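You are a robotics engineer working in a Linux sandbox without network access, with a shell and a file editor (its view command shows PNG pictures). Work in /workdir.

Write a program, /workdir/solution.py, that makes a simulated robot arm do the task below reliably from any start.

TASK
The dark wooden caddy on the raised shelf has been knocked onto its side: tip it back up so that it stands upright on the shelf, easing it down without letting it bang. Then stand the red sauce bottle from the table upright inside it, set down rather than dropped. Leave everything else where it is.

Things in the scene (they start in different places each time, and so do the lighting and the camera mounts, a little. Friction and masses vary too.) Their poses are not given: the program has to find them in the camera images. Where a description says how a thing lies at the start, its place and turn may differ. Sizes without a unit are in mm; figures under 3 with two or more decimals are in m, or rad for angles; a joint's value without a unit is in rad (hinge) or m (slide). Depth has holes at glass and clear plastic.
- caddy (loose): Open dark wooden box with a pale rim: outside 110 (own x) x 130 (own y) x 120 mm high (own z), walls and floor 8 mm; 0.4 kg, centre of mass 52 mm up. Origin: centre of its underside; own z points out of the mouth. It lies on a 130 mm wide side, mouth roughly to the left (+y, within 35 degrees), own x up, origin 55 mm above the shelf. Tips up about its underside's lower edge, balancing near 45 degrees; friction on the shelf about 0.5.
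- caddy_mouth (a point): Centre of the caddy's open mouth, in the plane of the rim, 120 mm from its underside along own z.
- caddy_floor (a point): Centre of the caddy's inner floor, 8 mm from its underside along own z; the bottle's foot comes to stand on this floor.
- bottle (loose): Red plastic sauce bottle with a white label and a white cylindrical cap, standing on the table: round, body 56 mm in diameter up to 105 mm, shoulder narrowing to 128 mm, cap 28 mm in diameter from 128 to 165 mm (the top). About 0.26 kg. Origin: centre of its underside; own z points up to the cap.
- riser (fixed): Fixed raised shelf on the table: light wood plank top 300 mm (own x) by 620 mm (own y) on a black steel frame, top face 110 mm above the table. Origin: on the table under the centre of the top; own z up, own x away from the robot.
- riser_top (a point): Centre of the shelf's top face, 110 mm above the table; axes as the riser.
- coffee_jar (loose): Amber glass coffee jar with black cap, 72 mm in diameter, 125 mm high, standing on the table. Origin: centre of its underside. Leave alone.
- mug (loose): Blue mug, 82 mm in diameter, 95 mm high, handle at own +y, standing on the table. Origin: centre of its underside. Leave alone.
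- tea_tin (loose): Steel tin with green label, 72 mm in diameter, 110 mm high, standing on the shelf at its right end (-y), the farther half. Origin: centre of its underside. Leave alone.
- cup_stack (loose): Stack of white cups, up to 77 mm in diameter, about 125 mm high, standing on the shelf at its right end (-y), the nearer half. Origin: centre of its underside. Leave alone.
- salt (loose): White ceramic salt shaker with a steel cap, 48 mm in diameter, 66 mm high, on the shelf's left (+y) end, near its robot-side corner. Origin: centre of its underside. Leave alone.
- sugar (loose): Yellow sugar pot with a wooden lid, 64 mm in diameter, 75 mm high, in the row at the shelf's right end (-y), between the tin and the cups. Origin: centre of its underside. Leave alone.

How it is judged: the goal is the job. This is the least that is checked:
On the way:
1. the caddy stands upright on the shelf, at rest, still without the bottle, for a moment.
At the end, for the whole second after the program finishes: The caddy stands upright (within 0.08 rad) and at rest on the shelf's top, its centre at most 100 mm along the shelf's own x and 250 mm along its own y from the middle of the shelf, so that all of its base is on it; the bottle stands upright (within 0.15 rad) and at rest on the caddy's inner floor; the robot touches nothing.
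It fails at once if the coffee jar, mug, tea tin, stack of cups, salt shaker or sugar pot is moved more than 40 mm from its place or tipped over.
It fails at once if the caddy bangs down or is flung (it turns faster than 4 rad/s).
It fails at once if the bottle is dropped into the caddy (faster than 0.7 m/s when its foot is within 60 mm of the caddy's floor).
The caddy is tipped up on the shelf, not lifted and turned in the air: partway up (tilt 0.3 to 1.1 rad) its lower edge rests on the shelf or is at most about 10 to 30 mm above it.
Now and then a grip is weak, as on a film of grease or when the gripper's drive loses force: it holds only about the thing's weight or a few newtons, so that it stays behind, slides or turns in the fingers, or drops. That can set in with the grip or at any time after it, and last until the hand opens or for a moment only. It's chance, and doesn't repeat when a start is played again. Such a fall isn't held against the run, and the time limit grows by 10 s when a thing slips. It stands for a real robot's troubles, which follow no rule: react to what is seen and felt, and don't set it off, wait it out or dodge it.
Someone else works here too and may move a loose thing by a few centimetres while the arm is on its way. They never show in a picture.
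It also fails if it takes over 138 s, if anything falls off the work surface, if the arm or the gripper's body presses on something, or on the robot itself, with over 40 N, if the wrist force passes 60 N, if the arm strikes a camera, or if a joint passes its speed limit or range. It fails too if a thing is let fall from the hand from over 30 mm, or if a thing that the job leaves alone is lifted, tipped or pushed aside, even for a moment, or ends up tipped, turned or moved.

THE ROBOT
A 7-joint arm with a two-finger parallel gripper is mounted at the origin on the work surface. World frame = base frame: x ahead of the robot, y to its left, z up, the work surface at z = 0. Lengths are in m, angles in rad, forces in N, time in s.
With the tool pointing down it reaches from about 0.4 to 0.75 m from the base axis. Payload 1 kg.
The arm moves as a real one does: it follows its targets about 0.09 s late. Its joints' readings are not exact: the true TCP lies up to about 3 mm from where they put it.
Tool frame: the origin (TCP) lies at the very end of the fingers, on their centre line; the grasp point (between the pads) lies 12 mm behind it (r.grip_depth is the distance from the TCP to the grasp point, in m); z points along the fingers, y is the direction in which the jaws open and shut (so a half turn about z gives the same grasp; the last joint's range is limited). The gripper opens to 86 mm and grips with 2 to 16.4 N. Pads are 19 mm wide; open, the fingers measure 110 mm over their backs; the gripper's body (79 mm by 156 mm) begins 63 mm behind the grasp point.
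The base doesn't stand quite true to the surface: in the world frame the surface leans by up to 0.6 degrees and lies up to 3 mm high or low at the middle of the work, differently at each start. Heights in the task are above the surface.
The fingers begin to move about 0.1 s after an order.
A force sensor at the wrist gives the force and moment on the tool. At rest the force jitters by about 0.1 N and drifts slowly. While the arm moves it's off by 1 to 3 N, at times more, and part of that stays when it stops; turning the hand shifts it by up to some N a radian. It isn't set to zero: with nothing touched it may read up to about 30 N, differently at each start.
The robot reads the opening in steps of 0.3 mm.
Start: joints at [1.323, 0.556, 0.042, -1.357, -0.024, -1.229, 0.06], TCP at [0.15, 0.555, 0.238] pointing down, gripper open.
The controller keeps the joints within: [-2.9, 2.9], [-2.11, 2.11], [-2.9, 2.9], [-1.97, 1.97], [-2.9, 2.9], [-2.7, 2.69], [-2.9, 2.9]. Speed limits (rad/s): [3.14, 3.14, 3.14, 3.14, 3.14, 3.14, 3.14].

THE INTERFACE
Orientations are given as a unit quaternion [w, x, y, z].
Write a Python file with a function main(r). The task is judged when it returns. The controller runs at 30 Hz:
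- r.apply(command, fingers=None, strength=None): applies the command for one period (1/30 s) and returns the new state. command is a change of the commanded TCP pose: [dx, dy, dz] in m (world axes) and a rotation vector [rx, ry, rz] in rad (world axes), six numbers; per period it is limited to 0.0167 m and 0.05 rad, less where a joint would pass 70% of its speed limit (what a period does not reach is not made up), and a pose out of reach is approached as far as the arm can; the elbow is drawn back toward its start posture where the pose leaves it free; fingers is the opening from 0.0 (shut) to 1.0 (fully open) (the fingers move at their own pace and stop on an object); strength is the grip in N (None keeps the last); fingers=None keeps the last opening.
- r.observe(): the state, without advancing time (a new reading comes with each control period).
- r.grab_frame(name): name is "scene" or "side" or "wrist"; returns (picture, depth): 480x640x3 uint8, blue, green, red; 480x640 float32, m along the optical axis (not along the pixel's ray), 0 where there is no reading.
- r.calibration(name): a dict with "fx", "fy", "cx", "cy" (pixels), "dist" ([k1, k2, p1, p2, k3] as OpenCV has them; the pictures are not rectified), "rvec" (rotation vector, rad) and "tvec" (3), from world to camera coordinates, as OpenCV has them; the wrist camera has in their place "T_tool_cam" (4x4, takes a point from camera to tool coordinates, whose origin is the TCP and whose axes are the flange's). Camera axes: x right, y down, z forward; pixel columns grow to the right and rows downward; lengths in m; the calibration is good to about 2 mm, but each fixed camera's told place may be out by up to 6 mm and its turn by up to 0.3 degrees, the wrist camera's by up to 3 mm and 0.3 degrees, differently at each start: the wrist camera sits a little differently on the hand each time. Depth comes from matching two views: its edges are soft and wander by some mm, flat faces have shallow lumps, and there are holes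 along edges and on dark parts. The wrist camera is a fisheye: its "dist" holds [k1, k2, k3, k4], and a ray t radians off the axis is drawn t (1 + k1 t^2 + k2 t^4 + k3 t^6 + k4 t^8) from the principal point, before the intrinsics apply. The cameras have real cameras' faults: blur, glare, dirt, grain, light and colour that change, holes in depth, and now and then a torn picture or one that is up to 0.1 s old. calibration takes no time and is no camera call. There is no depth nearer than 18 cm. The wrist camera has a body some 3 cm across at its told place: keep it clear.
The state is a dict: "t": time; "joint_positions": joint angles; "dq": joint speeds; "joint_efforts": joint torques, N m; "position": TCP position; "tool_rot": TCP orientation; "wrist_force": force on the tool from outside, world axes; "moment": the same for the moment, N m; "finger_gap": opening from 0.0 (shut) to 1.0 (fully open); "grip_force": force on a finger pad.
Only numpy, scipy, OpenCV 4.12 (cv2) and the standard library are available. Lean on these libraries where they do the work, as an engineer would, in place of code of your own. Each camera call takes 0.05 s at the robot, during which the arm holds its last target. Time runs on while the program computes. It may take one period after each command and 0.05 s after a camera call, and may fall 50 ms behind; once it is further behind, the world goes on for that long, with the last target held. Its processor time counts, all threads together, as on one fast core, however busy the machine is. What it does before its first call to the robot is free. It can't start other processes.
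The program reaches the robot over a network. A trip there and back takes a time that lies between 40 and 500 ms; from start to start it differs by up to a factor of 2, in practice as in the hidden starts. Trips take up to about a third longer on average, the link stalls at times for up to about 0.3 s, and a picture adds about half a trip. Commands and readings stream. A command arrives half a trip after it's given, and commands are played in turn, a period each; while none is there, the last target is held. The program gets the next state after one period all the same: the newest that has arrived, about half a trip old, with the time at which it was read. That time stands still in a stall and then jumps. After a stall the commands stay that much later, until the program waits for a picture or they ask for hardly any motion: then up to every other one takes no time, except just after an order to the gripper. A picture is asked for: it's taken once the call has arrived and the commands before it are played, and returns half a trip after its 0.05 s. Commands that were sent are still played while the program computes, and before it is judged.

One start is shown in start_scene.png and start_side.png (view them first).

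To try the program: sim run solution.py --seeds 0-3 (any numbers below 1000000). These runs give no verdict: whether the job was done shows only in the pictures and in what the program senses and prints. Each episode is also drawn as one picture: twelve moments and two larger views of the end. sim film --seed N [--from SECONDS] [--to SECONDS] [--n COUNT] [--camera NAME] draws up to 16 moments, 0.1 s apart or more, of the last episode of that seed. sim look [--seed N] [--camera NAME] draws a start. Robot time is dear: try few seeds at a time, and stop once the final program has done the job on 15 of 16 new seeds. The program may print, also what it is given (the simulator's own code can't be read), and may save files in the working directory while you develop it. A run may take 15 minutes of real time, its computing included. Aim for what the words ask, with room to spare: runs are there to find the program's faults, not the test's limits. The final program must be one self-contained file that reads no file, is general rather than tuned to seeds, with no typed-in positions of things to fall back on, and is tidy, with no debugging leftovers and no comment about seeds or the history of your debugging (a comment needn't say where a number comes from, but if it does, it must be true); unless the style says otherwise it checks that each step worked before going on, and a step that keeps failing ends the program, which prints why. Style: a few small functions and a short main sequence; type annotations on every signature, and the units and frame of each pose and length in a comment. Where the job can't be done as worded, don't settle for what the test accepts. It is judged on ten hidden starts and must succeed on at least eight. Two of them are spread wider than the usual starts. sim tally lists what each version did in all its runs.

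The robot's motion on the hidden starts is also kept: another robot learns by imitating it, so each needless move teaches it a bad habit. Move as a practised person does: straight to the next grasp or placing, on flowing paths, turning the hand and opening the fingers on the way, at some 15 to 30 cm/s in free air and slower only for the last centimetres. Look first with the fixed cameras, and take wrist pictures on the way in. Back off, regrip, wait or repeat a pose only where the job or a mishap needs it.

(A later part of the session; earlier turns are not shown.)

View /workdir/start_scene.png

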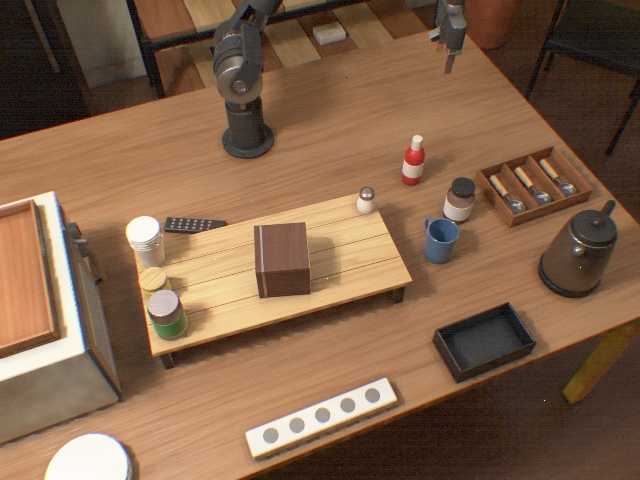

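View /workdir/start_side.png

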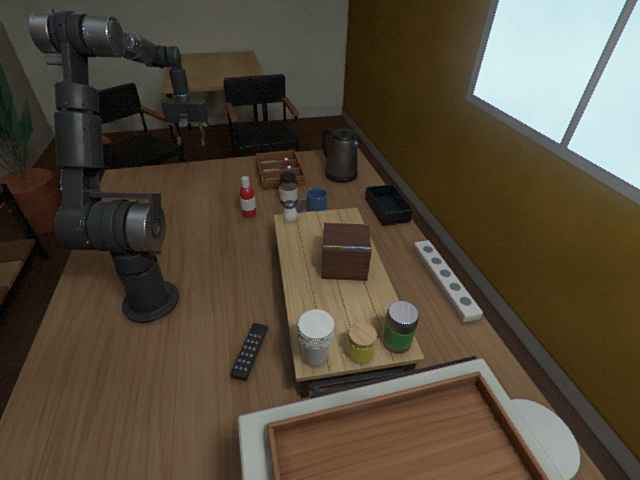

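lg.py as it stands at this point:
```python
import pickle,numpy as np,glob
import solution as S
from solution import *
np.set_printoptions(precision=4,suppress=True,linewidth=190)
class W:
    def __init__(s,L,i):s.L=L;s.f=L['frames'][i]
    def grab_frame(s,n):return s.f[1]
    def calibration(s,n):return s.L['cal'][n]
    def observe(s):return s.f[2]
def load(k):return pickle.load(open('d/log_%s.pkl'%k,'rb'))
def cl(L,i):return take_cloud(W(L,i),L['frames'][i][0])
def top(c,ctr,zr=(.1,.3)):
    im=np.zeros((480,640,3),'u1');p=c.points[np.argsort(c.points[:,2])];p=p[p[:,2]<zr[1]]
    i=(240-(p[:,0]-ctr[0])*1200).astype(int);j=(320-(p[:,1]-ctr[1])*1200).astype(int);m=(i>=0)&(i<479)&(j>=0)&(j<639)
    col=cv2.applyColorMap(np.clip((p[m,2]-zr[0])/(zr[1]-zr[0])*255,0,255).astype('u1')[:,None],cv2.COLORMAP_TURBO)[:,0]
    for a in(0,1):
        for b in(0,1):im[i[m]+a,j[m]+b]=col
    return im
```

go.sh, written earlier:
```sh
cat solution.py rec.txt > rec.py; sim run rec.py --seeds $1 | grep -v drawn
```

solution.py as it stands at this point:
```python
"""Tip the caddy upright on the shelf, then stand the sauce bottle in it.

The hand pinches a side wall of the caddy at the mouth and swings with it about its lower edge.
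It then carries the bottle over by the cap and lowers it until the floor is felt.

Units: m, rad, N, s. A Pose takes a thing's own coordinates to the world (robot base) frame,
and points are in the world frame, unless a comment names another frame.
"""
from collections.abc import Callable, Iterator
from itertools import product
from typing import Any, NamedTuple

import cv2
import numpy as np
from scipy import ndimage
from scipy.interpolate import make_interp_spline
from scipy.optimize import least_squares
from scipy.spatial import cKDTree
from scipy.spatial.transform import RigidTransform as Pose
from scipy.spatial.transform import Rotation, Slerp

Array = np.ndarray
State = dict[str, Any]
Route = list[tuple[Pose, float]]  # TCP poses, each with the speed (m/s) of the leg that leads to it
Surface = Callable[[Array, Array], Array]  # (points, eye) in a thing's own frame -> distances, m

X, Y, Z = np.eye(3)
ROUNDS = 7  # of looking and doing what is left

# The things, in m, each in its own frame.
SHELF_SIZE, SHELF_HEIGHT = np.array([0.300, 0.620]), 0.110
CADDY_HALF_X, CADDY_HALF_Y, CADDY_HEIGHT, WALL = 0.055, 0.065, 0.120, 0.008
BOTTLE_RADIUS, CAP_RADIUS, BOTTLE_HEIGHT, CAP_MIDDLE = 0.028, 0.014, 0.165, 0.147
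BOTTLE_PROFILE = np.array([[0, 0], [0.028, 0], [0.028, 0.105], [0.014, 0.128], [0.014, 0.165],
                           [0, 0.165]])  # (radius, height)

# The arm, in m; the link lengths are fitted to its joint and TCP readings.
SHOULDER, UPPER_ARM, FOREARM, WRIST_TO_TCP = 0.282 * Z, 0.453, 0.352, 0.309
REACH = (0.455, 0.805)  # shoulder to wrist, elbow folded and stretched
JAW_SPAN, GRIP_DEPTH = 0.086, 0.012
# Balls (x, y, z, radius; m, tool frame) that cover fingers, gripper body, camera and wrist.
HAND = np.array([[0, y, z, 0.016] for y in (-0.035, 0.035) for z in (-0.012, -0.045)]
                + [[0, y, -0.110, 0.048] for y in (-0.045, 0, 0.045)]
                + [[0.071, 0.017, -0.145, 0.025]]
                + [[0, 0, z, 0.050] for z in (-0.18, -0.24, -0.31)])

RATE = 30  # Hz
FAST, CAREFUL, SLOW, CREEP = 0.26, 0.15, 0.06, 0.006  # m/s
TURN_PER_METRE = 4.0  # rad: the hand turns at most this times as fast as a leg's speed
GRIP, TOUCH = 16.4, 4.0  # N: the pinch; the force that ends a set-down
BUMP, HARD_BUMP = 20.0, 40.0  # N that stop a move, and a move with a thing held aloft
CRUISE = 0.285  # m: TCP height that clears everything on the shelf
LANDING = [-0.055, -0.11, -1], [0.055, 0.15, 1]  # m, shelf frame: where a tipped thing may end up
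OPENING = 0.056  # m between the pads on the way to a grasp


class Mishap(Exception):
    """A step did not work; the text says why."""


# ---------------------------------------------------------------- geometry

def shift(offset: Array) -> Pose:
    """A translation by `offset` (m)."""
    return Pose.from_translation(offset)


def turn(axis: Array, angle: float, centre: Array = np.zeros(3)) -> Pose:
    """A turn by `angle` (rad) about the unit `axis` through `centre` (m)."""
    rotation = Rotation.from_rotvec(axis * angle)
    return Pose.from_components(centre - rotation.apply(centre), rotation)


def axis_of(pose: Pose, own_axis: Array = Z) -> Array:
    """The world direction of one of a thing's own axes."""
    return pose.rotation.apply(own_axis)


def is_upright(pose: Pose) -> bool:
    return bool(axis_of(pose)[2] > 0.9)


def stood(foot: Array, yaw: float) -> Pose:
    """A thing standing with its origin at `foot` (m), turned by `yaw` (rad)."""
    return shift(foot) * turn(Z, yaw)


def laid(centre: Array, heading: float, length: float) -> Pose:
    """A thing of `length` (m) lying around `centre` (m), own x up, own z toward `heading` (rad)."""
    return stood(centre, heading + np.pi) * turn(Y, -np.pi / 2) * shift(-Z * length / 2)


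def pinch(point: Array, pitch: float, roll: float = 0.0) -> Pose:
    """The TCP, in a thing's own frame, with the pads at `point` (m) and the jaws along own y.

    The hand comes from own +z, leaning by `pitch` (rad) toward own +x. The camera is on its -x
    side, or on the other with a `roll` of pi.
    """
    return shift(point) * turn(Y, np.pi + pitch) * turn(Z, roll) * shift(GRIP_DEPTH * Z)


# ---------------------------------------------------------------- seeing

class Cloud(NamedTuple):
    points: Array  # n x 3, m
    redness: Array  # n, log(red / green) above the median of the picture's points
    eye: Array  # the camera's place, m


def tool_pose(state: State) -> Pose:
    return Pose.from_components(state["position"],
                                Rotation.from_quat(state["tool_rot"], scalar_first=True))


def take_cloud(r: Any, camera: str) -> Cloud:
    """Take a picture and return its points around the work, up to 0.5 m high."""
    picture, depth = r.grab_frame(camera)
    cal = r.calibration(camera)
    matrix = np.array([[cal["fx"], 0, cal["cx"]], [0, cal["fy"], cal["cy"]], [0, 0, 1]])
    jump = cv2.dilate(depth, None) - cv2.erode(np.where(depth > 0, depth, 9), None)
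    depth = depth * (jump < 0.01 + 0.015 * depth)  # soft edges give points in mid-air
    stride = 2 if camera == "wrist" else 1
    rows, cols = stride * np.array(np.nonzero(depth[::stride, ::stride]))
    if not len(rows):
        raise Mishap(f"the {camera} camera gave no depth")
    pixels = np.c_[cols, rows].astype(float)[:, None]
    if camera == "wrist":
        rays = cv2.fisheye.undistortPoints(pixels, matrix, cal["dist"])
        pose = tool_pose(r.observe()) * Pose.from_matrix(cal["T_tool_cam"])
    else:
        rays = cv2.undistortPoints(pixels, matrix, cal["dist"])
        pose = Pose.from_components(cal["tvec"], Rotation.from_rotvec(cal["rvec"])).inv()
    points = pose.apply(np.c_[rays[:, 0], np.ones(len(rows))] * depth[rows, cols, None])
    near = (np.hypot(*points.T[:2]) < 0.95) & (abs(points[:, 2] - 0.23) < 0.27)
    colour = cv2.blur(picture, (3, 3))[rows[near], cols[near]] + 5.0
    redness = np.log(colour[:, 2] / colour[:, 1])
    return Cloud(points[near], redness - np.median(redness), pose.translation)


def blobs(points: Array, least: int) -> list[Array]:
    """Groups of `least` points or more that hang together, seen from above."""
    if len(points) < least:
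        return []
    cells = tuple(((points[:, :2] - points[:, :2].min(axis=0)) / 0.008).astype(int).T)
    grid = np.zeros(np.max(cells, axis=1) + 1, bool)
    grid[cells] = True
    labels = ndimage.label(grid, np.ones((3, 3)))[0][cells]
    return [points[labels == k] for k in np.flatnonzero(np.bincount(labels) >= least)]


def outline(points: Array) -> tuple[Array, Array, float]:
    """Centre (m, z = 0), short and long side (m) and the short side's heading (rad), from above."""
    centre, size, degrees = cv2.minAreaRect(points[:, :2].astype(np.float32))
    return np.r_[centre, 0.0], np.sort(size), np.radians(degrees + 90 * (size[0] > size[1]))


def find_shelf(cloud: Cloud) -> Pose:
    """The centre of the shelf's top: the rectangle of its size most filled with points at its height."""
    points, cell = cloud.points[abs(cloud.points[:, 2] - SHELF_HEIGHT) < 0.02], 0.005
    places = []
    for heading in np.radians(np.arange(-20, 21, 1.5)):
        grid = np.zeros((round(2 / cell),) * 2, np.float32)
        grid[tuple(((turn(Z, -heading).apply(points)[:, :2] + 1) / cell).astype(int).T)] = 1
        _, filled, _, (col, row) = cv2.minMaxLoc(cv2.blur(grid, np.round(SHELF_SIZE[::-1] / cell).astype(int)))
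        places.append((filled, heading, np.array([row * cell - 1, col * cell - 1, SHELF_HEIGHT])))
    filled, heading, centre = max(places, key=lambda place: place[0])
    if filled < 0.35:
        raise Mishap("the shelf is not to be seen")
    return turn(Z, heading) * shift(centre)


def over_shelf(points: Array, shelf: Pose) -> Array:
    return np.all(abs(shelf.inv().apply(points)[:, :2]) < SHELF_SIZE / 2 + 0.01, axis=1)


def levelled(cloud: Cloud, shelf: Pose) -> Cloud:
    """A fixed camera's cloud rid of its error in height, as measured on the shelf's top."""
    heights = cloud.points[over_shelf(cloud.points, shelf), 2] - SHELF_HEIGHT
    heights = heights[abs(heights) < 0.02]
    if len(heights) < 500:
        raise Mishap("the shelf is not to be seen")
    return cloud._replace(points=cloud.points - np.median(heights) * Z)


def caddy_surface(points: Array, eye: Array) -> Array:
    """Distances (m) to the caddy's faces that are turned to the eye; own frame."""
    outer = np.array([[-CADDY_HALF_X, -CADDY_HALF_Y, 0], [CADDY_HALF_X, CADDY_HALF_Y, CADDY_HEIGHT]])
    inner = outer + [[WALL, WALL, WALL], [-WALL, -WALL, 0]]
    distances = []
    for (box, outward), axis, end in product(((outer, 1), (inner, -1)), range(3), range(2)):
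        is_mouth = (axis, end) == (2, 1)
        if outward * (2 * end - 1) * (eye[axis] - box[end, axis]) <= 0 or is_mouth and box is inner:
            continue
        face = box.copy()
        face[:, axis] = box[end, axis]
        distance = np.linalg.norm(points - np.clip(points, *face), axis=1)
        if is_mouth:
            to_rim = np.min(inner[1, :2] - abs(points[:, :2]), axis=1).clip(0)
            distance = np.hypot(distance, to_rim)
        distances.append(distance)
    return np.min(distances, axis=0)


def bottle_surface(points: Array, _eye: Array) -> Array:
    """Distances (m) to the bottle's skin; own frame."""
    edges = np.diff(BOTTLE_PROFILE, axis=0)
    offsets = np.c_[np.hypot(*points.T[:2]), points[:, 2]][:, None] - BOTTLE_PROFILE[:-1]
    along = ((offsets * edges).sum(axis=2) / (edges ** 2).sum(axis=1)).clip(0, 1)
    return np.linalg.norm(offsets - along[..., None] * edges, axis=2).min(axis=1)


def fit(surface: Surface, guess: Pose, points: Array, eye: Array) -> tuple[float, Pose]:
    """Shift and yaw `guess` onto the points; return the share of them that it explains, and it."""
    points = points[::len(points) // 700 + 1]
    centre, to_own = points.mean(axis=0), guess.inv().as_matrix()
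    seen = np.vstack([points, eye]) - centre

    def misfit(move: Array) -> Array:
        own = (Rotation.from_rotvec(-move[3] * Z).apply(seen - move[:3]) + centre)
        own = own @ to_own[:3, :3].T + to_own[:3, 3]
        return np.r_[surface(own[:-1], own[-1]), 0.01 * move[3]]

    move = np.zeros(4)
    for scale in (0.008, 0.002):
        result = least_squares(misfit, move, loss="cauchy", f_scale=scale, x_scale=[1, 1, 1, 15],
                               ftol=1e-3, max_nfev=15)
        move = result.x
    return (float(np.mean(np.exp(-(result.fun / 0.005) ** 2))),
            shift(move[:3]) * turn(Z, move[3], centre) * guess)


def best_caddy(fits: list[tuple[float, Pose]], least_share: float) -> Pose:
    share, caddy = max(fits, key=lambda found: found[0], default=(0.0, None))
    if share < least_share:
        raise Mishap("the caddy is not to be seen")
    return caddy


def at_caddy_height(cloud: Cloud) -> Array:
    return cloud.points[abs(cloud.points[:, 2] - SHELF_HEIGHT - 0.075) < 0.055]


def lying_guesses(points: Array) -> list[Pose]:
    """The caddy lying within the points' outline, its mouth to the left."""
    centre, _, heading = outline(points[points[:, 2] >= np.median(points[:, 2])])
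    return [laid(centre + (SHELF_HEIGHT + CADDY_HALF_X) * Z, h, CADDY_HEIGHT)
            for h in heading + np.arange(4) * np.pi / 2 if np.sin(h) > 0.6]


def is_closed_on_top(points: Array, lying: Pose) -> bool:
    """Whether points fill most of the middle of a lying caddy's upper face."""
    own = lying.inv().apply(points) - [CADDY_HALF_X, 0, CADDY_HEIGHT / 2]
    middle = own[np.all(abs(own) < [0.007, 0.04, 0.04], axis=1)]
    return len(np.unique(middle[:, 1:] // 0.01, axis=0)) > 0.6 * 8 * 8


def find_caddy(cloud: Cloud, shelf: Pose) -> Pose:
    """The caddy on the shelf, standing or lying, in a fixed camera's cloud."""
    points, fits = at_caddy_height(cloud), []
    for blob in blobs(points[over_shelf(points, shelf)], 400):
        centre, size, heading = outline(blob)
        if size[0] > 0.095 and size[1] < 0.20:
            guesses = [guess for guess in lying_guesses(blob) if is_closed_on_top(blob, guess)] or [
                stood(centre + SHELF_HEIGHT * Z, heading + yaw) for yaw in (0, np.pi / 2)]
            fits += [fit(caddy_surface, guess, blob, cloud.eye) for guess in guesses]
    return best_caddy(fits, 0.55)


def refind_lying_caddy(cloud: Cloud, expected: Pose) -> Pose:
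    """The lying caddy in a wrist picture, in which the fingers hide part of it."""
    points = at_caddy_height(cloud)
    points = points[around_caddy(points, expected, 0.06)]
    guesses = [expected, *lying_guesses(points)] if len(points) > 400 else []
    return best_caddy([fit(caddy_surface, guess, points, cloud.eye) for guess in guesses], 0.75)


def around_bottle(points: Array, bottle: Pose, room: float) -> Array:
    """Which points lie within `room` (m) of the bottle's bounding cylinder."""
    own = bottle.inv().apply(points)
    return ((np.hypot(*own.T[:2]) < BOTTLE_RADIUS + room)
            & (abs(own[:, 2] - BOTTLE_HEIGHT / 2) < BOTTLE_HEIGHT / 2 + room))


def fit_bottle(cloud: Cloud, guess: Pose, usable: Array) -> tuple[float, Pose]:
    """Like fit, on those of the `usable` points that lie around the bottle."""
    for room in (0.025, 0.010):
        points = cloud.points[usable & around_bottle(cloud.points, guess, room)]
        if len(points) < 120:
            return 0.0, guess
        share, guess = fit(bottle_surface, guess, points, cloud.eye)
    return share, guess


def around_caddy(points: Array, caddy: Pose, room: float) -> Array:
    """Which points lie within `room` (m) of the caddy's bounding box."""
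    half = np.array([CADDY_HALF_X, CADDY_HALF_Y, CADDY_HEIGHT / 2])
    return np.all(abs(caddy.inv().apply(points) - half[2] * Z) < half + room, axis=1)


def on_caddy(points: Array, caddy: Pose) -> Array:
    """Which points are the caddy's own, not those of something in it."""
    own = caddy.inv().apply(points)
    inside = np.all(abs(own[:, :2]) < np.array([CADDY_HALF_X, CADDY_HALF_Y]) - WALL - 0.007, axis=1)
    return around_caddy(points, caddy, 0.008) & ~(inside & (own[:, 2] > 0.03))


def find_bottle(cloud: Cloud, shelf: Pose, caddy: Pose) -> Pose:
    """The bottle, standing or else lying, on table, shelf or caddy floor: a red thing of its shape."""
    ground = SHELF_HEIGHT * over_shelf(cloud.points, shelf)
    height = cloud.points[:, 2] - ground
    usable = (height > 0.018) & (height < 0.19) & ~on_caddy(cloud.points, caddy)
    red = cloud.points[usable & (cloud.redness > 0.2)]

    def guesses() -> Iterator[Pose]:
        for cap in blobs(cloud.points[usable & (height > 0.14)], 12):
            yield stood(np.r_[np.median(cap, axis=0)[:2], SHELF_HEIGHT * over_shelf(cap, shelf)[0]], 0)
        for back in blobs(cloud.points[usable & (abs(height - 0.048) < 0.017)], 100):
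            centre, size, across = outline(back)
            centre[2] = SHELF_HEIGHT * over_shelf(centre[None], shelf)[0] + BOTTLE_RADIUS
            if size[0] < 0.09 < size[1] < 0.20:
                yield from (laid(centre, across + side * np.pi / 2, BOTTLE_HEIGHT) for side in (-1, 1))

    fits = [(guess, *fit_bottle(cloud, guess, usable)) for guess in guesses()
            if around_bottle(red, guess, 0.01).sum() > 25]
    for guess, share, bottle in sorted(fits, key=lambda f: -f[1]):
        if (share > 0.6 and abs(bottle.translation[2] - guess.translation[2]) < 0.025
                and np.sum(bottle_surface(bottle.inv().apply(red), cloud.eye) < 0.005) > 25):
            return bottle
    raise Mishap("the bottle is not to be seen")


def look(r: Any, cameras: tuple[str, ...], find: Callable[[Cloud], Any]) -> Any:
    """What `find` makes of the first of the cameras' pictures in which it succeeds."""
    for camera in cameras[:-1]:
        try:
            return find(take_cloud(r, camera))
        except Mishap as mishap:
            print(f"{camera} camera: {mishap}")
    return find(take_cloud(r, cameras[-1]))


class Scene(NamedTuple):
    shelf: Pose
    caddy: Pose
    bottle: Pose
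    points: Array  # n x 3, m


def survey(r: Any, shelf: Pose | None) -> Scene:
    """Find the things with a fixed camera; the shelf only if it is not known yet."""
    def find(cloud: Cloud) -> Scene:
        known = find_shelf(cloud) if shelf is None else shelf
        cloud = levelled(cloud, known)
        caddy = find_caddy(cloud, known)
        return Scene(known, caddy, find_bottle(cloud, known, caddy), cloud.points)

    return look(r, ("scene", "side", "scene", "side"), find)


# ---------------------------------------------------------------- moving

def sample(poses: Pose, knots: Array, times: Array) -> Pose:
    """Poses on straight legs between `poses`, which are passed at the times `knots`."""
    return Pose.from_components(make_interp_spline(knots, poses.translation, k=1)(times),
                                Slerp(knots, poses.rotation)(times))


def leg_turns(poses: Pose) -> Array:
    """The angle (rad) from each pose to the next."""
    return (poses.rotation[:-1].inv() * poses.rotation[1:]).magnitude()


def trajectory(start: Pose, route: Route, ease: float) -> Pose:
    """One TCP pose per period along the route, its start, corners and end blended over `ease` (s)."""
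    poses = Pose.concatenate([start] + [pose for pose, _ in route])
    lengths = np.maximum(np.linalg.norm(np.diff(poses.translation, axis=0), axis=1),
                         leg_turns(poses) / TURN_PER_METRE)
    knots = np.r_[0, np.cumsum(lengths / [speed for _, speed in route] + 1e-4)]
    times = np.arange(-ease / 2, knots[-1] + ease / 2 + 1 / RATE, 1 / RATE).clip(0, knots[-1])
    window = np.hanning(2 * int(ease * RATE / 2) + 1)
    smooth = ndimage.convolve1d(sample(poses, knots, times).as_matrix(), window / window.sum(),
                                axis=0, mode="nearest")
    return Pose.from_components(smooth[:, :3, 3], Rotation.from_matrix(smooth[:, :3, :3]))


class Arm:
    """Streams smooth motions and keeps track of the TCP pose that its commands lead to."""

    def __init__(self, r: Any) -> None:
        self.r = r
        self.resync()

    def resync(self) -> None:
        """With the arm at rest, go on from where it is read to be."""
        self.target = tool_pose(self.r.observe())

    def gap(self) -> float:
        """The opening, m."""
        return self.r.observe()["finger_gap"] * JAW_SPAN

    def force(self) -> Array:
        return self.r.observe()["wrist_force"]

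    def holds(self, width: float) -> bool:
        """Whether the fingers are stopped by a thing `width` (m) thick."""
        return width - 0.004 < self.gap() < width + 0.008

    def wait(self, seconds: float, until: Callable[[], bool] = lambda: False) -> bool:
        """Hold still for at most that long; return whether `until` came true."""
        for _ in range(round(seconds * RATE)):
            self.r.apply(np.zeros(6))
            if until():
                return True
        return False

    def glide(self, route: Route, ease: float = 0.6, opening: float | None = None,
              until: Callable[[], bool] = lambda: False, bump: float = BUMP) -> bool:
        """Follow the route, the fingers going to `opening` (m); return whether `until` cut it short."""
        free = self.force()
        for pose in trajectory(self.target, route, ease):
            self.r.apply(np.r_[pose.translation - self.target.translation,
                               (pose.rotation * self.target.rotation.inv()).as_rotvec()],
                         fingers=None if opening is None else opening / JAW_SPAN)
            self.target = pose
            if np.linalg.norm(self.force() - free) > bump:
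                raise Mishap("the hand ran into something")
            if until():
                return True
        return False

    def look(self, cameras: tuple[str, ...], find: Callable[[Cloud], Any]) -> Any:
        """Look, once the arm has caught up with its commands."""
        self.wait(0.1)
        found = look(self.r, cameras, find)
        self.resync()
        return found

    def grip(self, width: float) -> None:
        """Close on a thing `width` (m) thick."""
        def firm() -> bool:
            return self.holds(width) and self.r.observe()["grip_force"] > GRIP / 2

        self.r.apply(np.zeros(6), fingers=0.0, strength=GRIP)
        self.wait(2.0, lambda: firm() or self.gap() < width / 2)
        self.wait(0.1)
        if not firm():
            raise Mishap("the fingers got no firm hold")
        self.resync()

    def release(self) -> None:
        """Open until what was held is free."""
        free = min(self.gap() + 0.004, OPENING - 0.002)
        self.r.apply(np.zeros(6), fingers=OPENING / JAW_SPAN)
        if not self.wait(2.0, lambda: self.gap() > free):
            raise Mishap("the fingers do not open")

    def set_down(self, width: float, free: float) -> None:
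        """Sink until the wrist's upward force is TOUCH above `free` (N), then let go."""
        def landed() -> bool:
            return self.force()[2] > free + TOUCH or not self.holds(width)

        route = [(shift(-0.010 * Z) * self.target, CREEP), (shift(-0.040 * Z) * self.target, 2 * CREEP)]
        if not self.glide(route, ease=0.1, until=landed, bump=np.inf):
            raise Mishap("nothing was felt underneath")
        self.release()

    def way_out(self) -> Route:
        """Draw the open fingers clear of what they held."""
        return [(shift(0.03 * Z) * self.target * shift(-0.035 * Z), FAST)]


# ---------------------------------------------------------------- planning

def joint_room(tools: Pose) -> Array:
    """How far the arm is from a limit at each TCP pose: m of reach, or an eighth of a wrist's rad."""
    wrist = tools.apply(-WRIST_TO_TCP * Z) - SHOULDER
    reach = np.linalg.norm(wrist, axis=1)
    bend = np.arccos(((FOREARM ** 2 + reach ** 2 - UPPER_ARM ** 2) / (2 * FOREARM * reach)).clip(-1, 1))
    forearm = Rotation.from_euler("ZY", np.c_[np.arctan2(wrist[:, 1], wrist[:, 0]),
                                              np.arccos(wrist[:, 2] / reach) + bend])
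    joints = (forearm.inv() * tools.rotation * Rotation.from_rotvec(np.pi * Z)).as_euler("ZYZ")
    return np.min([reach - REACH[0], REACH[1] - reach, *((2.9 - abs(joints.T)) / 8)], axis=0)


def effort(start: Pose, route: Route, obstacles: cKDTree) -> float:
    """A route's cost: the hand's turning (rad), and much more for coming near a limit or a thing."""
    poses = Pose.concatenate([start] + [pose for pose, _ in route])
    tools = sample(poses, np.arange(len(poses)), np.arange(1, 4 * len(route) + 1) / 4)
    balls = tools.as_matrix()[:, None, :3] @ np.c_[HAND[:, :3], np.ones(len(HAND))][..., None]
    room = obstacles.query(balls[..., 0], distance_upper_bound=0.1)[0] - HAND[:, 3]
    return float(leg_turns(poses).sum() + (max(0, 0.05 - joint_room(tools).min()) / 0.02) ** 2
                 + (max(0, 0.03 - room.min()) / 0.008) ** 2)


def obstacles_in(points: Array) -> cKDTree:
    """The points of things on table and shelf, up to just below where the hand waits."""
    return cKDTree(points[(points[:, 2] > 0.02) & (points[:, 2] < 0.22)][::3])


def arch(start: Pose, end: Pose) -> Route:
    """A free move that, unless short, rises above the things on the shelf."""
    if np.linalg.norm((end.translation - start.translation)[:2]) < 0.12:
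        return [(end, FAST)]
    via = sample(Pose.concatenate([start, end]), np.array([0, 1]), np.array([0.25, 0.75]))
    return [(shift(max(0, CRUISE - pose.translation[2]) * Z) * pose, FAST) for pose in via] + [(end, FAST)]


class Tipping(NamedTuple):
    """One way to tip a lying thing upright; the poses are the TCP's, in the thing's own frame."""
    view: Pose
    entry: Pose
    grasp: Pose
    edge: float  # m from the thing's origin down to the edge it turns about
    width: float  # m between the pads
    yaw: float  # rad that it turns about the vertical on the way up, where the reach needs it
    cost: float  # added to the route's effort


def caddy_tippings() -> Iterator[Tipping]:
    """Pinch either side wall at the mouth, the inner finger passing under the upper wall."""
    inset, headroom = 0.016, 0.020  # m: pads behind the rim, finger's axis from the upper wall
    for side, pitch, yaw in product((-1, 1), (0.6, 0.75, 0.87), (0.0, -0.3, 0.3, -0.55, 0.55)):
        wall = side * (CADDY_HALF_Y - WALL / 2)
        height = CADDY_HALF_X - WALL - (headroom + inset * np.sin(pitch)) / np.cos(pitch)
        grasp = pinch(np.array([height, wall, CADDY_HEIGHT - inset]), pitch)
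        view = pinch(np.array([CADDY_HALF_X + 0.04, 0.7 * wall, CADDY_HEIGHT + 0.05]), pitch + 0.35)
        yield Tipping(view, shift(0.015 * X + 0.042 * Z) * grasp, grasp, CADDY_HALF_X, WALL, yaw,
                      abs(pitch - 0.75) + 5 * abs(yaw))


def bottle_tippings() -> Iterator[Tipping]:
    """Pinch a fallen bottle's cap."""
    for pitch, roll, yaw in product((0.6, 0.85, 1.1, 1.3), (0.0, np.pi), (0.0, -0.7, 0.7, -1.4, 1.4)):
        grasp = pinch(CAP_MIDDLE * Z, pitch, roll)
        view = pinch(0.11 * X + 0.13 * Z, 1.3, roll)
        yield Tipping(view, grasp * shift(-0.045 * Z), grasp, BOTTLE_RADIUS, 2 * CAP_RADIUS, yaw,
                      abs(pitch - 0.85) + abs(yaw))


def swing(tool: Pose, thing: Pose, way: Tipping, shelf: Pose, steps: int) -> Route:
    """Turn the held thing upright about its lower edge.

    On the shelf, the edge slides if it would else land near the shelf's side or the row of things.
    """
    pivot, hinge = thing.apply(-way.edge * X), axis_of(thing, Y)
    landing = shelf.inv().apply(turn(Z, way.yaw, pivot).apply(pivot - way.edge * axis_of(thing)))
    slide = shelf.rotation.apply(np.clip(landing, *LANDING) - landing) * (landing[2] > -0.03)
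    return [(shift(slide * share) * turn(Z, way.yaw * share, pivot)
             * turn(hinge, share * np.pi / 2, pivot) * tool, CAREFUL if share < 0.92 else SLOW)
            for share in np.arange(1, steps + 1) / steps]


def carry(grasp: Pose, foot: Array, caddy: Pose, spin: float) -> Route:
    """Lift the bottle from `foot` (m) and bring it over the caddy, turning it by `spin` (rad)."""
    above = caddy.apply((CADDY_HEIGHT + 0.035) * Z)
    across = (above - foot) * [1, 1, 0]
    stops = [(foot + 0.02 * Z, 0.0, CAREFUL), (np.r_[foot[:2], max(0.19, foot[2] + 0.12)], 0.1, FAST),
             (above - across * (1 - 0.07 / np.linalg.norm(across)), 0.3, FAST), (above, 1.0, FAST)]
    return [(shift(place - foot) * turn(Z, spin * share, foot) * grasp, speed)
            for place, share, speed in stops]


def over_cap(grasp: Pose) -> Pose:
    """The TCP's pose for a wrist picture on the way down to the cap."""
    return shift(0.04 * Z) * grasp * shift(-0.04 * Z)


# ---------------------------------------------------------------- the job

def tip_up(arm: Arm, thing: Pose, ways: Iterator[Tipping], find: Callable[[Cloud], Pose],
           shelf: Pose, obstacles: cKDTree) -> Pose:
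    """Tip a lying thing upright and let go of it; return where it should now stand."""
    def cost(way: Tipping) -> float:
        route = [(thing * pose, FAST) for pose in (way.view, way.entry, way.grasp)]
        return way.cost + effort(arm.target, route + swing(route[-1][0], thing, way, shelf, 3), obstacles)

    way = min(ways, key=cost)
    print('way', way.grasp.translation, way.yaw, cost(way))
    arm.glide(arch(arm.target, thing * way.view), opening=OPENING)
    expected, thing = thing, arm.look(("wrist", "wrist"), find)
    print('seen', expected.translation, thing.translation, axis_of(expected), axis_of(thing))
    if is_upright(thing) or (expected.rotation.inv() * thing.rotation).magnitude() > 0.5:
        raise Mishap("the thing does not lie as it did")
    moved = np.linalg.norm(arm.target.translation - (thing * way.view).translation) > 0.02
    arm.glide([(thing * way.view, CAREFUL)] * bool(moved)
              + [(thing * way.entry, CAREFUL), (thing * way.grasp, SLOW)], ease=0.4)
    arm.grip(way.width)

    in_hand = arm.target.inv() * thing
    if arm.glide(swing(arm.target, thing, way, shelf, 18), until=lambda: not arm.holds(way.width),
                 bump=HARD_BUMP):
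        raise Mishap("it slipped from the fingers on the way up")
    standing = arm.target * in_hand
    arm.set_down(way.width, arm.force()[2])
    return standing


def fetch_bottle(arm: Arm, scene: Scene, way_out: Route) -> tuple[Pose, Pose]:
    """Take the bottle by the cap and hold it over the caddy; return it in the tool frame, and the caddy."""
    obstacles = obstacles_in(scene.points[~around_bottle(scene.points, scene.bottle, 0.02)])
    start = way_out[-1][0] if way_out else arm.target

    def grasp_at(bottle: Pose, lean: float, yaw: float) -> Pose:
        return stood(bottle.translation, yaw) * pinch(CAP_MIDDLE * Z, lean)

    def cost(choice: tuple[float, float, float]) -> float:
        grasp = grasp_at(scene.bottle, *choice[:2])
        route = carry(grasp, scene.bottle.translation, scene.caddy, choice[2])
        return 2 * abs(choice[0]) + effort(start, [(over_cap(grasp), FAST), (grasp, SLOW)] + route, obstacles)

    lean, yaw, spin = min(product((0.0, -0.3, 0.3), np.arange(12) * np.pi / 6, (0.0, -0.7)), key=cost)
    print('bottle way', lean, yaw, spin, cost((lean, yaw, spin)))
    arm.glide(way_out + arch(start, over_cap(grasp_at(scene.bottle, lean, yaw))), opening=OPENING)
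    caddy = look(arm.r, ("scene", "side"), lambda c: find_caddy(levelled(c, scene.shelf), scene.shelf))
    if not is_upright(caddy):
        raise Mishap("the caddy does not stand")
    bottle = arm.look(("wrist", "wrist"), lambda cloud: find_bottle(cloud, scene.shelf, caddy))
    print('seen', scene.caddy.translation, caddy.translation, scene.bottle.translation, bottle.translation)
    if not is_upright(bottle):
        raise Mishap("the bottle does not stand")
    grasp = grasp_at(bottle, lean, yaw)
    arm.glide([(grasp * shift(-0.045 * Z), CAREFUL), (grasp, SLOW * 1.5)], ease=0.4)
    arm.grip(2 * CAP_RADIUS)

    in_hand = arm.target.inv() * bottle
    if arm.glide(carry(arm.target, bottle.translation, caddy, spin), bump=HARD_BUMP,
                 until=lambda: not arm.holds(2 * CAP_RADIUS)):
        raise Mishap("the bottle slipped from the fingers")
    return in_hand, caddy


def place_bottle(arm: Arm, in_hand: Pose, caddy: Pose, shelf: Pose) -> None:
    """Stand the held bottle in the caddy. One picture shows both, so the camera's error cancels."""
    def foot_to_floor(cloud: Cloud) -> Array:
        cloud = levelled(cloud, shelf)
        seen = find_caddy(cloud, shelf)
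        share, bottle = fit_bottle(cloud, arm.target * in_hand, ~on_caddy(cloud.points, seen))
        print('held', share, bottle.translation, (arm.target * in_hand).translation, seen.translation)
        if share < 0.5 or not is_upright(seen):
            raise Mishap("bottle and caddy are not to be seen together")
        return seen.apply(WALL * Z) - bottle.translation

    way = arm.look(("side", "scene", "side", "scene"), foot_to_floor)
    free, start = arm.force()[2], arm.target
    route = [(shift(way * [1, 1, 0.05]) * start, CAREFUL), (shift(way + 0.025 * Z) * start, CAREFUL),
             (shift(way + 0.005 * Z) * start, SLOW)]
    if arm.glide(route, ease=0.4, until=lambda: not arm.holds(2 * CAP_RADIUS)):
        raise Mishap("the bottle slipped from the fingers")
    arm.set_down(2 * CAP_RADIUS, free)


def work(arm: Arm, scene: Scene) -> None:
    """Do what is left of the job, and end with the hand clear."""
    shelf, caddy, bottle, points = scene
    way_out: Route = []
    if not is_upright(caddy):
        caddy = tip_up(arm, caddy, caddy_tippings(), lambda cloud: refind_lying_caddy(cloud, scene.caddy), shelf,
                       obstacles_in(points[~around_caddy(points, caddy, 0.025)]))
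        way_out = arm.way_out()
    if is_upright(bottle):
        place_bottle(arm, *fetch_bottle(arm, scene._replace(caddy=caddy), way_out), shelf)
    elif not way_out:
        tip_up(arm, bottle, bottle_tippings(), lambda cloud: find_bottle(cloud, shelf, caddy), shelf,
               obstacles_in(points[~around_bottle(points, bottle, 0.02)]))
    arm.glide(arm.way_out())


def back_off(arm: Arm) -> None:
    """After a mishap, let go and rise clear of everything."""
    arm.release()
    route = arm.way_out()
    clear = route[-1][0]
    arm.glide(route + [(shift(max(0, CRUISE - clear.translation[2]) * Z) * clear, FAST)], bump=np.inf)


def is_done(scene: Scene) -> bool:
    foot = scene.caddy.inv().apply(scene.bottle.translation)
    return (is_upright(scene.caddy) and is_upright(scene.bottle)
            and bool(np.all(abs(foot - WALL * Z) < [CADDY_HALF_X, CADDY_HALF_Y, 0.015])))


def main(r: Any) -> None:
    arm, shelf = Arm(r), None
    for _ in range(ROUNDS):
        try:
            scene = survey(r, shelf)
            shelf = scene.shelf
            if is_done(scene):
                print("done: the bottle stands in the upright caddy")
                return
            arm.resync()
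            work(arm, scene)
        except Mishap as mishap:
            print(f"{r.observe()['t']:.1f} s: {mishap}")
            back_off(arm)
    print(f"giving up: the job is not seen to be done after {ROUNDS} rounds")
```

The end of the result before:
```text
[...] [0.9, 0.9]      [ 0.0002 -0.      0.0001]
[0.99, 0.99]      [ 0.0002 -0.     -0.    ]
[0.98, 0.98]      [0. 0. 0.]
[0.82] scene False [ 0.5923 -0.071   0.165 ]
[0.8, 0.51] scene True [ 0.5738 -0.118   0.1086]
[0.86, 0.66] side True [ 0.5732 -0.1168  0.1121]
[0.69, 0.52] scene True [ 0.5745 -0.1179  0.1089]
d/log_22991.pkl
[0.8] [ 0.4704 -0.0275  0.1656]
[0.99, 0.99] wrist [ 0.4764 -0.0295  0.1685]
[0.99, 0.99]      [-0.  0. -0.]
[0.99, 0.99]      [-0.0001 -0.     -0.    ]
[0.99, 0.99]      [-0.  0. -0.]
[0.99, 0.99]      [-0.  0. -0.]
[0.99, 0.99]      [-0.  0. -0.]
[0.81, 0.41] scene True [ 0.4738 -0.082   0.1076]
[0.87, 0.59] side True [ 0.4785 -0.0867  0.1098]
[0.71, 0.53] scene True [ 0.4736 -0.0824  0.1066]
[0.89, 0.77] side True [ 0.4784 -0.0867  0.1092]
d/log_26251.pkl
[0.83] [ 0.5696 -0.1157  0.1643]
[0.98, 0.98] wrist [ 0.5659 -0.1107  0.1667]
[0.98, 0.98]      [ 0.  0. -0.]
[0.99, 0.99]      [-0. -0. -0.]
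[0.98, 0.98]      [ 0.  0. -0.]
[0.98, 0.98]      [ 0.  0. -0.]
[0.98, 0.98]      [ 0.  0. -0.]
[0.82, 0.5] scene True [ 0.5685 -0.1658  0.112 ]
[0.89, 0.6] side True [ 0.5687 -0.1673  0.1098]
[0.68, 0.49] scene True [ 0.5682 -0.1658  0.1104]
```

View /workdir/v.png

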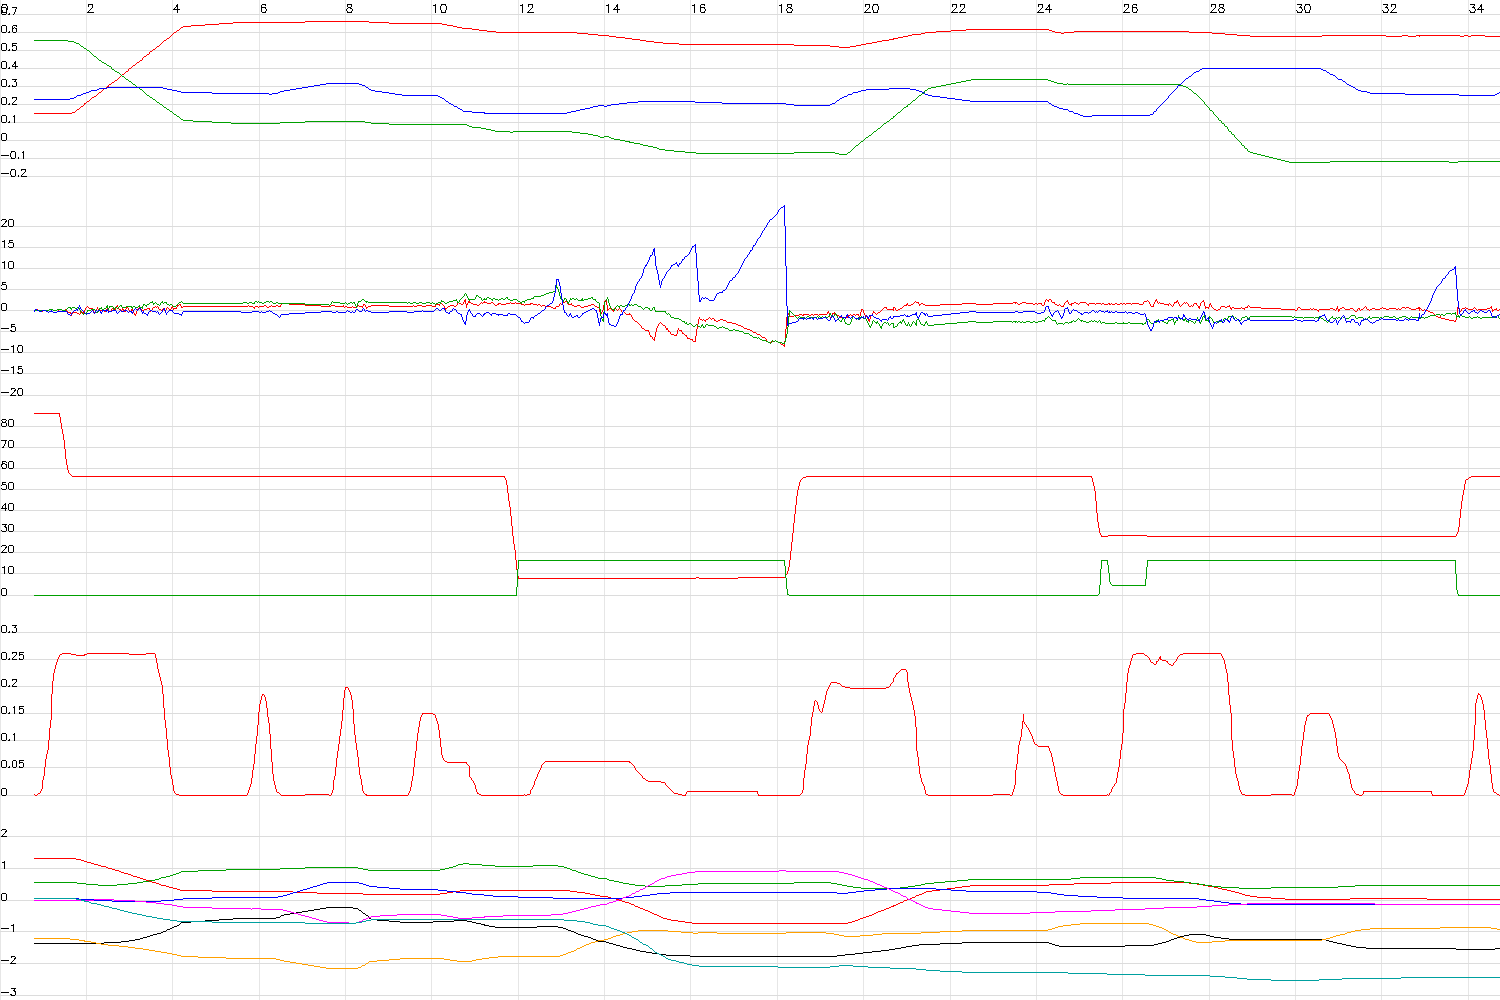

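```bash
cd /workdir; python3 - <<'E'
s=open('solution.py').read()
def rep(a,b):
    global s
    assert s.count(a)==1,a
    s=s.replace(a,b)
a=s.index('    def set_down');b=s.index('    def way_out')
s=s[:a]+'''    def set_down(self, width: float) -> None:
        """Sink until the wrist's upward force has risen by TOUCH, then let go."""
        readings = [self.force()[2]]

        def landed() -> bool:
            readings.append(self.force()[2])
            smooth = ndimage.median_filter(readings, 5, mode="mirror")
            return smooth[-1] > smooth.min() + TOUCH or not self.holds(width)

        route = [(shift(-0.010 * Z) * self.target, CREEP), (shift(-0.040 * Z) * self.target, 2 * CREEP)]
        if not self.glide(route, ease=0.1, until=landed, bump=np.inf):
            raise Mishap("nothing was felt underneath")
        self.release()

'''+s[b:]
rep('arm.set_down(way.width, arm.force()[2])','arm.set_down(way.width)')
rep('arm.set_down(2 * CAP_RADIUS, free)','arm.set_down(2 * CAP_RADIUS)')
rep('free, start = arm.force()[2], arm.target','start = arm.target')
rep('''    def wait(self''','''    def holds_firmly(self, width: float) -> bool:
        return self.holds(width) and self.r.observe()["grip_force"] > GRIP / 2

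    def wait(self''')
rep('''        def firm() -> bool:
            return self.holds(width) and self.r.observe()["grip_force"] > GRIP / 2

''','')
rep('lambda: firm() or','lambda: self.holds_firmly(width) or')
rep('if not firm():','if not self.holds_firmly(width):')
rep('''* (landing[2] > -0.03)
''','''* (landing[2] > -0.03)
    slide += 0.002 * Z  # so that the edge bears the thing's weight, not the arm's push
''')
rep('''    in_hand = arm.target.inv() * bottle
    if arm.glide(carry(arm.target, bottle.translation, caddy, spin), bump=HARD_BUMP,
                 until=lambda: not arm.holds(2 * CAP_RADIUS)):
        raise Mishap("the bottle slipped from the fingers")
    return in_hand, caddy
''','''    in_hand = arm.target.inv() * bottle
    lift_bottle(arm, carry(arm.target, bottle.translation, caddy, spin))
    return in_hand, caddy
''')
rep('''def fetch_bottle(''','''def lift_bottle(arm: Arm, route: Route) -> None:
    """Carry the bottle along the route; put it back if the grip weakens while it is still rising."""
    start = arm.target

    def failing() -> bool:
        rising = np.linalg.norm((arm.target.translation - start.translation)[:2]) < 0.02
        return not (arm.holds_firmly(CAP) if rising else arm.holds(CAP))

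    if not arm.glide(route, until=failing, bump=HARD_BUMP):
        return
    if arm.holds(CAP) and not arm.glide([(shift(0.03 * Z) * start, CAREFUL), (shift(0.005 * Z) * start, SLOW)],
                                        until=lambda: not arm.holds(CAP)):
        arm.set_down(CAP)
        raise Mishap("the grip on the bottle weakened")
    raise Mishap("the bottle slipped from the fingers")


def fetch_bottle(''')
s=s.replace('2 * CAP_RADIUS','CAP').replace('BOTTLE_RADIUS, CAP_RADIUS, BOTTLE_HEIGHT, CAP_MIDDLE = 0.028, 0.014, 0.165, 0.147','BOTTLE_RADIUS, BOTTLE_HEIGHT = 0.028, 0.165\nCAP, CAP_MIDDLE = 0.028, 0.147  # the cap\'s diameter, and the height at which it is held')
rep('''    way = arm.look(("side", "scene", "side", "scene"), foot_to_floor)
''','''    try:
        way = arm.look(("side", "scene", "side"), foot_to_floor)
    except Mishap as mishap:
        print(f"{mishap}: going by where they were last seen")
        way = caddy.apply(WALL * Z) - (arm.target * in_hand).translation
''')
rep('''    route = arm.way_out()
    clear = route[-1][0]
    arm.glide(route + [(shift(max(0, CRUISE - clear.translation[2]) * Z) * clear, FAST)], bump=np.inf)
''','''    if arm.target.translation[2] < CRUISE:
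        route = arm.way_out()
        arm.glide(route + [(raised(route[-1][0]), FAST)], bump=np.inf)
''')
rep('[(shift(max(0, CRUISE - pose.translation[2]) * Z) * pose, FAST) for pose in via]','[(raised(pose), FAST) for pose in via]')
rep('''def arch(''','''def raised(tool: Pose) -> Pose:
    return shift(max(0.0, CRUISE - tool.translation[2]) * Z) * tool


def arch(''')
open('solution.py','w').write(s)
E
cat > mv.py <<'E'
from lg import *
import sys
for a in sys.argv[1:]:
    k,t=a.split(':');L=load(k);st=[s for _,_,s in L['steps']];s=min(st,key=lambda s:abs(s['t']-float(t)))
    sc=survey(W(L,0),None)
    print(k,s['t'],'to bottle',s['position']-sc.bottle.translation,'to caddy',s['position']-sc.caddy.translation,[(f[0],f[2]['t']) for f in L['frames']])
E
python3 mv.py 22655:21.4 22349:17.3 26251:15.4; sh go.sh 2,13,28-33
```

```text
22655 21.4167 to bottle [-0.0267 -0.0689  0.2562] to caddy [0.0011 0.3388 0.0954] [('scene', 0.4167), ('wrist', 4.9417), ('wrist', 5.55), ('scene', 7.225), ('wrist', 9.2917), ('scene', 22.425), ('wrist', 23.25), ('side', 29.7417), ('scene', 35.475)]
22349 17.4833 to bottle [-0.0007 -0.008   0.2139] to caddy [0.1519 0.3643 0.0533] [('scene', 0.5083), ('wrist', 4.9917), ('wrist', 5.7583), ('scene', 17.3333), ('wrist', 18.3), ('side', 24.7667), ('scene', 29.8333), ('wrist', 32.4417), ('scene', 34.2917), ('wrist', 36.2917), ('scene', 38.0917), ('wrist', 40.1667), ('scene', 41.9917), ('wrist', 44.0667), ('scene', 45.8583), ('wrist', 47.875), ('scene', 49.7833)]
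26251 15.3833 to bottle [ 0.0066 -0.0857  0.2749] to caddy [0.0104 0.3438 0.1068] [('scene', 0.5083), ('wrist', 4.9083), ('scene', 16.3167), ('wrist', 17.1917), ('side', 23.5833), ('scene', 29.0583)]
seed 2: ran (54.24 s, 3.31 s of it while the program computed)
  peaks (forces smoothed over 0.04 s; joint_speed as a share of its limit): {'wrist_N': 12.29, 'joint_speed': 0.29}
  printed:
    log 22210
    way [-0.0122 -0.061   0.0963] 0.0 5.414328151000666
    seen [ 0.6236 -0.1186  0.1672] [ 0.6261 -0.1215  0.1619] [0.5333 0.8459 0.    ] [ 0.5187  0.855  -0.    ]
    bottle way 0.0 5.235987755982989 0.0 1.6908208490002543
    wrist camera: the bottle is not to be seen
    19.0 s: the bottle is not to be seen
    bottle way 0.0 5.235987755982989 0.0 0.001046455748345005
    wrist camera: the bottle is not to be seen
    24.6 s: the bottle is not to be seen
    bottle way 0.0 5.235987755982989 0.0 0.0007623554898414137
    wrist camera: the bottle is not to be seen
    30.0 s: the bottle is not to be seen
    bottle way 0.0 5.235987755982989 0.0 0.0005678974276716642
    wrist camera: the bottle is not to be seen
    35.5 s: the bottle is not to be seen
    bottle way 0.0 5.235987755982989 0.0 0.0007379944374647221
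    wrist camera: the bottle is not to be seen
    40.8 s: the bottle is not to be seen
    bottle way 0.0 5.235987755982989 0.0 0.0008328473258143399
    wrist camera: the bottle is not to be seen
    46.2 s: the bottle is not to be seen
    bottle way 0.0 5.235987755982989 0.0 0.00010626598734033602
    wrist camera: the bottle is not to be seen
    51.5 s: the bottle is not to be seen
    giving up: the job is not seen to be done after 7 rounds
seed 13: ran (30.48 s, 1.01 s of it while the program computed)
  peaks (forces smoothed over 0.04 s; joint_speed as a share of its limit): {'wrist_N': 14.34, 'joint_speed': 0.34}; upsets: ['bottle was moved 32 mm at 15.6 s']
  printed:
    log 22655
    way [-0.0122 -0.061   0.0963] 0.0 4.200061126861813
    seen [ 0.594  -0.0698  0.1658] [ 0.5995 -0.0655  0.1642] [0.5577 0.8301 0.    ] [ 0.5347  0.845  -0.    ]
    bottle way 0.3 4.1887902047863905 0.0 2.538688573512961
    seen [ 0.5701 -0.112   0.1112] [ 0.5704 -0.1143  0.1091] [0.6218 0.3379 0.005 ] [0.6052 0.3122 0.0017]
    held 0.8691002193609788 [ 0.5665 -0.1146  0.2684] [ 0.5704 -0.1143  0.2641] [ 0.5692 -0.1139  0.1112]
    done: the bottle stands in the upright caddy
seed 28: ran (49.97 s, 3.24 s of it while the program computed)
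  peaks (forces smoothed over 0.04 s; joint_speed as a share of its limit): {'wrist_N': 12.07, 'joint_speed': 0.29}
  printed:
    log 24304
    way [-0.0034 -0.061   0.0952] 0.0 2.597905718702088
    seen [ 0.5703 -0.0891  0.1645] [ 0.5687 -0.093   0.1642] [-0.1872  0.9823  0.    ] [-0.2045  0.9789  0.    ]
    bottle way 0.0 5.235987755982989 0.0 1.3012587338138728
    wrist camera: the bottle is not to be seen
    17.3 s: the bottle is not to be seen
    bottle way 0.0 5.235987755982989 0.0 0.003291233171162622
    wrist camera: the bottle is not to be seen
    22.3 s: the bottle is not to be seen
    bottle way 0.0 5.235987755982989 0.0 0.0013220127670611952
    wrist camera: the bottle is not to be seen
    27.4 s: the bottle is not to be seen
    bottle way 0.0 5.235987755982989 0.0 0.0008499592525229805
    wrist camera: the bottle is not to be seen
    32.3 s: the bottle is not to be seen
    bottle way 0.0 5.235987755982989 0.0 0.0003913884230219051
    wrist camera: the bottle is not to be seen
    37.3 s: the bottle is not to be seen
    bottle way 0.0 5.235987755982989 0.0 0.00015469869419144154
    wrist camera: the bottle is not to be seen
    42.2 s: the bottle is not to be seen
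    bottle way 0.0 5.235987755982989 0.0 0.00014033329632539418
    wrist camera: the bottle is not to be seen
    47.3 s: the bottle is not to be seen
    giving up: the job is not seen to be done after 7 rounds
seed 29: ran (30.33 s, 0.95 s of it while the program computed)
  peaks (forces smoothed over 0.04 s; joint_speed as a share of its limit): {'wrist_N': 15.34, 'joint_speed': 0.29}
  printed:
    log 19988
    way [-0.0034  0.061   0.0952] 0.0 2.392984135506718
    seen [ 0.4523 -0.0539  0.1644] [ 0.4448 -0.0516  0.1668] [0.2242 0.9745 0.    ] [0.2343 0.9722 0.    ]
    bottle way 0.0 4.71238898038469 0.0 1.8988841285289473
    seen [ 0.4319 -0.1051  0.1138] [ 0.4382 -0.1118  0.1081] [ 0.4891  0.3794 -0.0003] [ 0.4782  0.3855 -0.0007]
    held 0.8643285197803937 [ 0.4381 -0.1143  0.2634] [ 0.4382 -0.1118  0.2631] [ 0.4352 -0.1062  0.1101]
    done: the bottle stands in the upright caddy
seed 30: ran (29.6 s, 1.07 s of it while the program computed)
  peaks (forces smoothed over 0.04 s; joint_speed as a share of its limit): {'wrist_N': 11.91, 'joint_speed': 0.28}
  printed:
    log 23645
    way [-0.0034 -0.061   0.0952] 0.0 2.4038140844672915
    seen [ 0.5841 -0.0593  0.1654] [ 0.5856 -0.0548  0.1622] [0.3954 0.9185 0.    ] [0.4074 0.9133 0.    ]
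    bottle way 0.0 4.71238898038469 0.0 0.8636142812885147
    seen [ 0.5632 -0.105   0.1092] [ 0.563  -0.1088  0.1096] [ 0.4756  0.4116 -0.0033] [ 0.4724  0.4112 -0.0039]
    held 0.8277260272596335 [ 0.5644 -0.1083  0.2705] [ 0.563  -0.1088  0.2646] [ 0.5654 -0.1093  0.1091]
    done: the bottle stands in the upright caddy
seed 31: ran (30.76 s, 0.98 s of it while the program computed)
  peaks (forces smoothed over 0.04 s; joint_speed as a share of its limit): {'wrist_N': 18.9, 'joint_speed': 0.29}; upsets: ['bottle was moved 18 mm at 16.3 s']
  printed:
    log 22217
    way [-0.0034  0.061   0.0952] 0.0 2.4057632785352
    seen [ 0.472  -0.0881  0.165 ] [ 0.4776 -0.0773  0.1633] [0.3735 0.9276 0.    ] [0.3735 0.9276 0.    ]
    bottle way 0.0 4.71238898038469 0.0 2.4498768598408436
    seen [ 0.457  -0.1283  0.1103] [ 0.4553 -0.137   0.108 ] [0.4246 0.3506 0.0019] [0.4277 0.3786 0.0015]
    held 0.8568037861000825 [ 0.4488 -0.14    0.2684] [ 0.4553 -0.137   0.263 ] [ 0.4502 -0.1338  0.1098]
    done: the bottle stands in the upright caddy
seed 32: ran (28.62 s, 0.92 s of it while the program computed)
  peaks (forces smoothed over 0.04 s; joint_speed as a share of its limit): {'wrist_N': 13.26, 'joint_speed': 0.36}
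  printed:
    log 22933
    way [-0.0034  0.061   0.0952] 0.0 2.4483223611446396
    seen [ 0.4861 -0.0552  0.1653] [ 0.4913 -0.0505  0.1663] [-0.0086  1.      0.    ] [-0.0115  0.9999  0.    ]
    bottle way 0.0 4.1887902047863905 0.0 1.5163832618324977
    seen [ 0.4919 -0.1055  0.1133] [ 0.4871 -0.108   0.1057] [0.5292 0.3791 0.0036] [0.5361 0.3834 0.0029]
    held 0.8559556717297065 [ 0.4867 -0.1078  0.262 ] [ 0.4871 -0.108   0.2607] [ 0.495  -0.1036  0.1094]
    done: the bottle stands in the upright caddy
seed 33: ran (29.81 s, 0.94 s of it while the program computed)
  peaks (forces smoothed over 0.04 s; joint_speed as a share of its limit): {'wrist_N': 18.86, 'joint_speed': 0.3}; upsets: ['bottle was moved 18 mm at 16.3 s']
  printed:
    log 22987
    way [-0.0034  0.061   0.0952] 0.0 2.4377321123692357
    seen [ 0.485  -0.0142  0.1648] [ 0.4785 -0.0111  0.1612] [ 0.0488  0.9988 -0.    ] [0.1102 0.9939 0.    ]
    bottle way 0.0 4.71238898038469 0.0 2.8380507946456017
    seen [ 0.4724 -0.0658  0.1082] [ 0.4767 -0.0615  0.1089] [0.4342 0.3898 0.0003] [ 0.4443  0.3982 -0.0011]
    held 0.8476602942279118 [ 0.4755 -0.0676  0.2704] [ 0.4767 -0.0615  0.2639] [ 0.4748 -0.0655  0.11  ]
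    done: the bottle stands in the upright caddy
8 run
```

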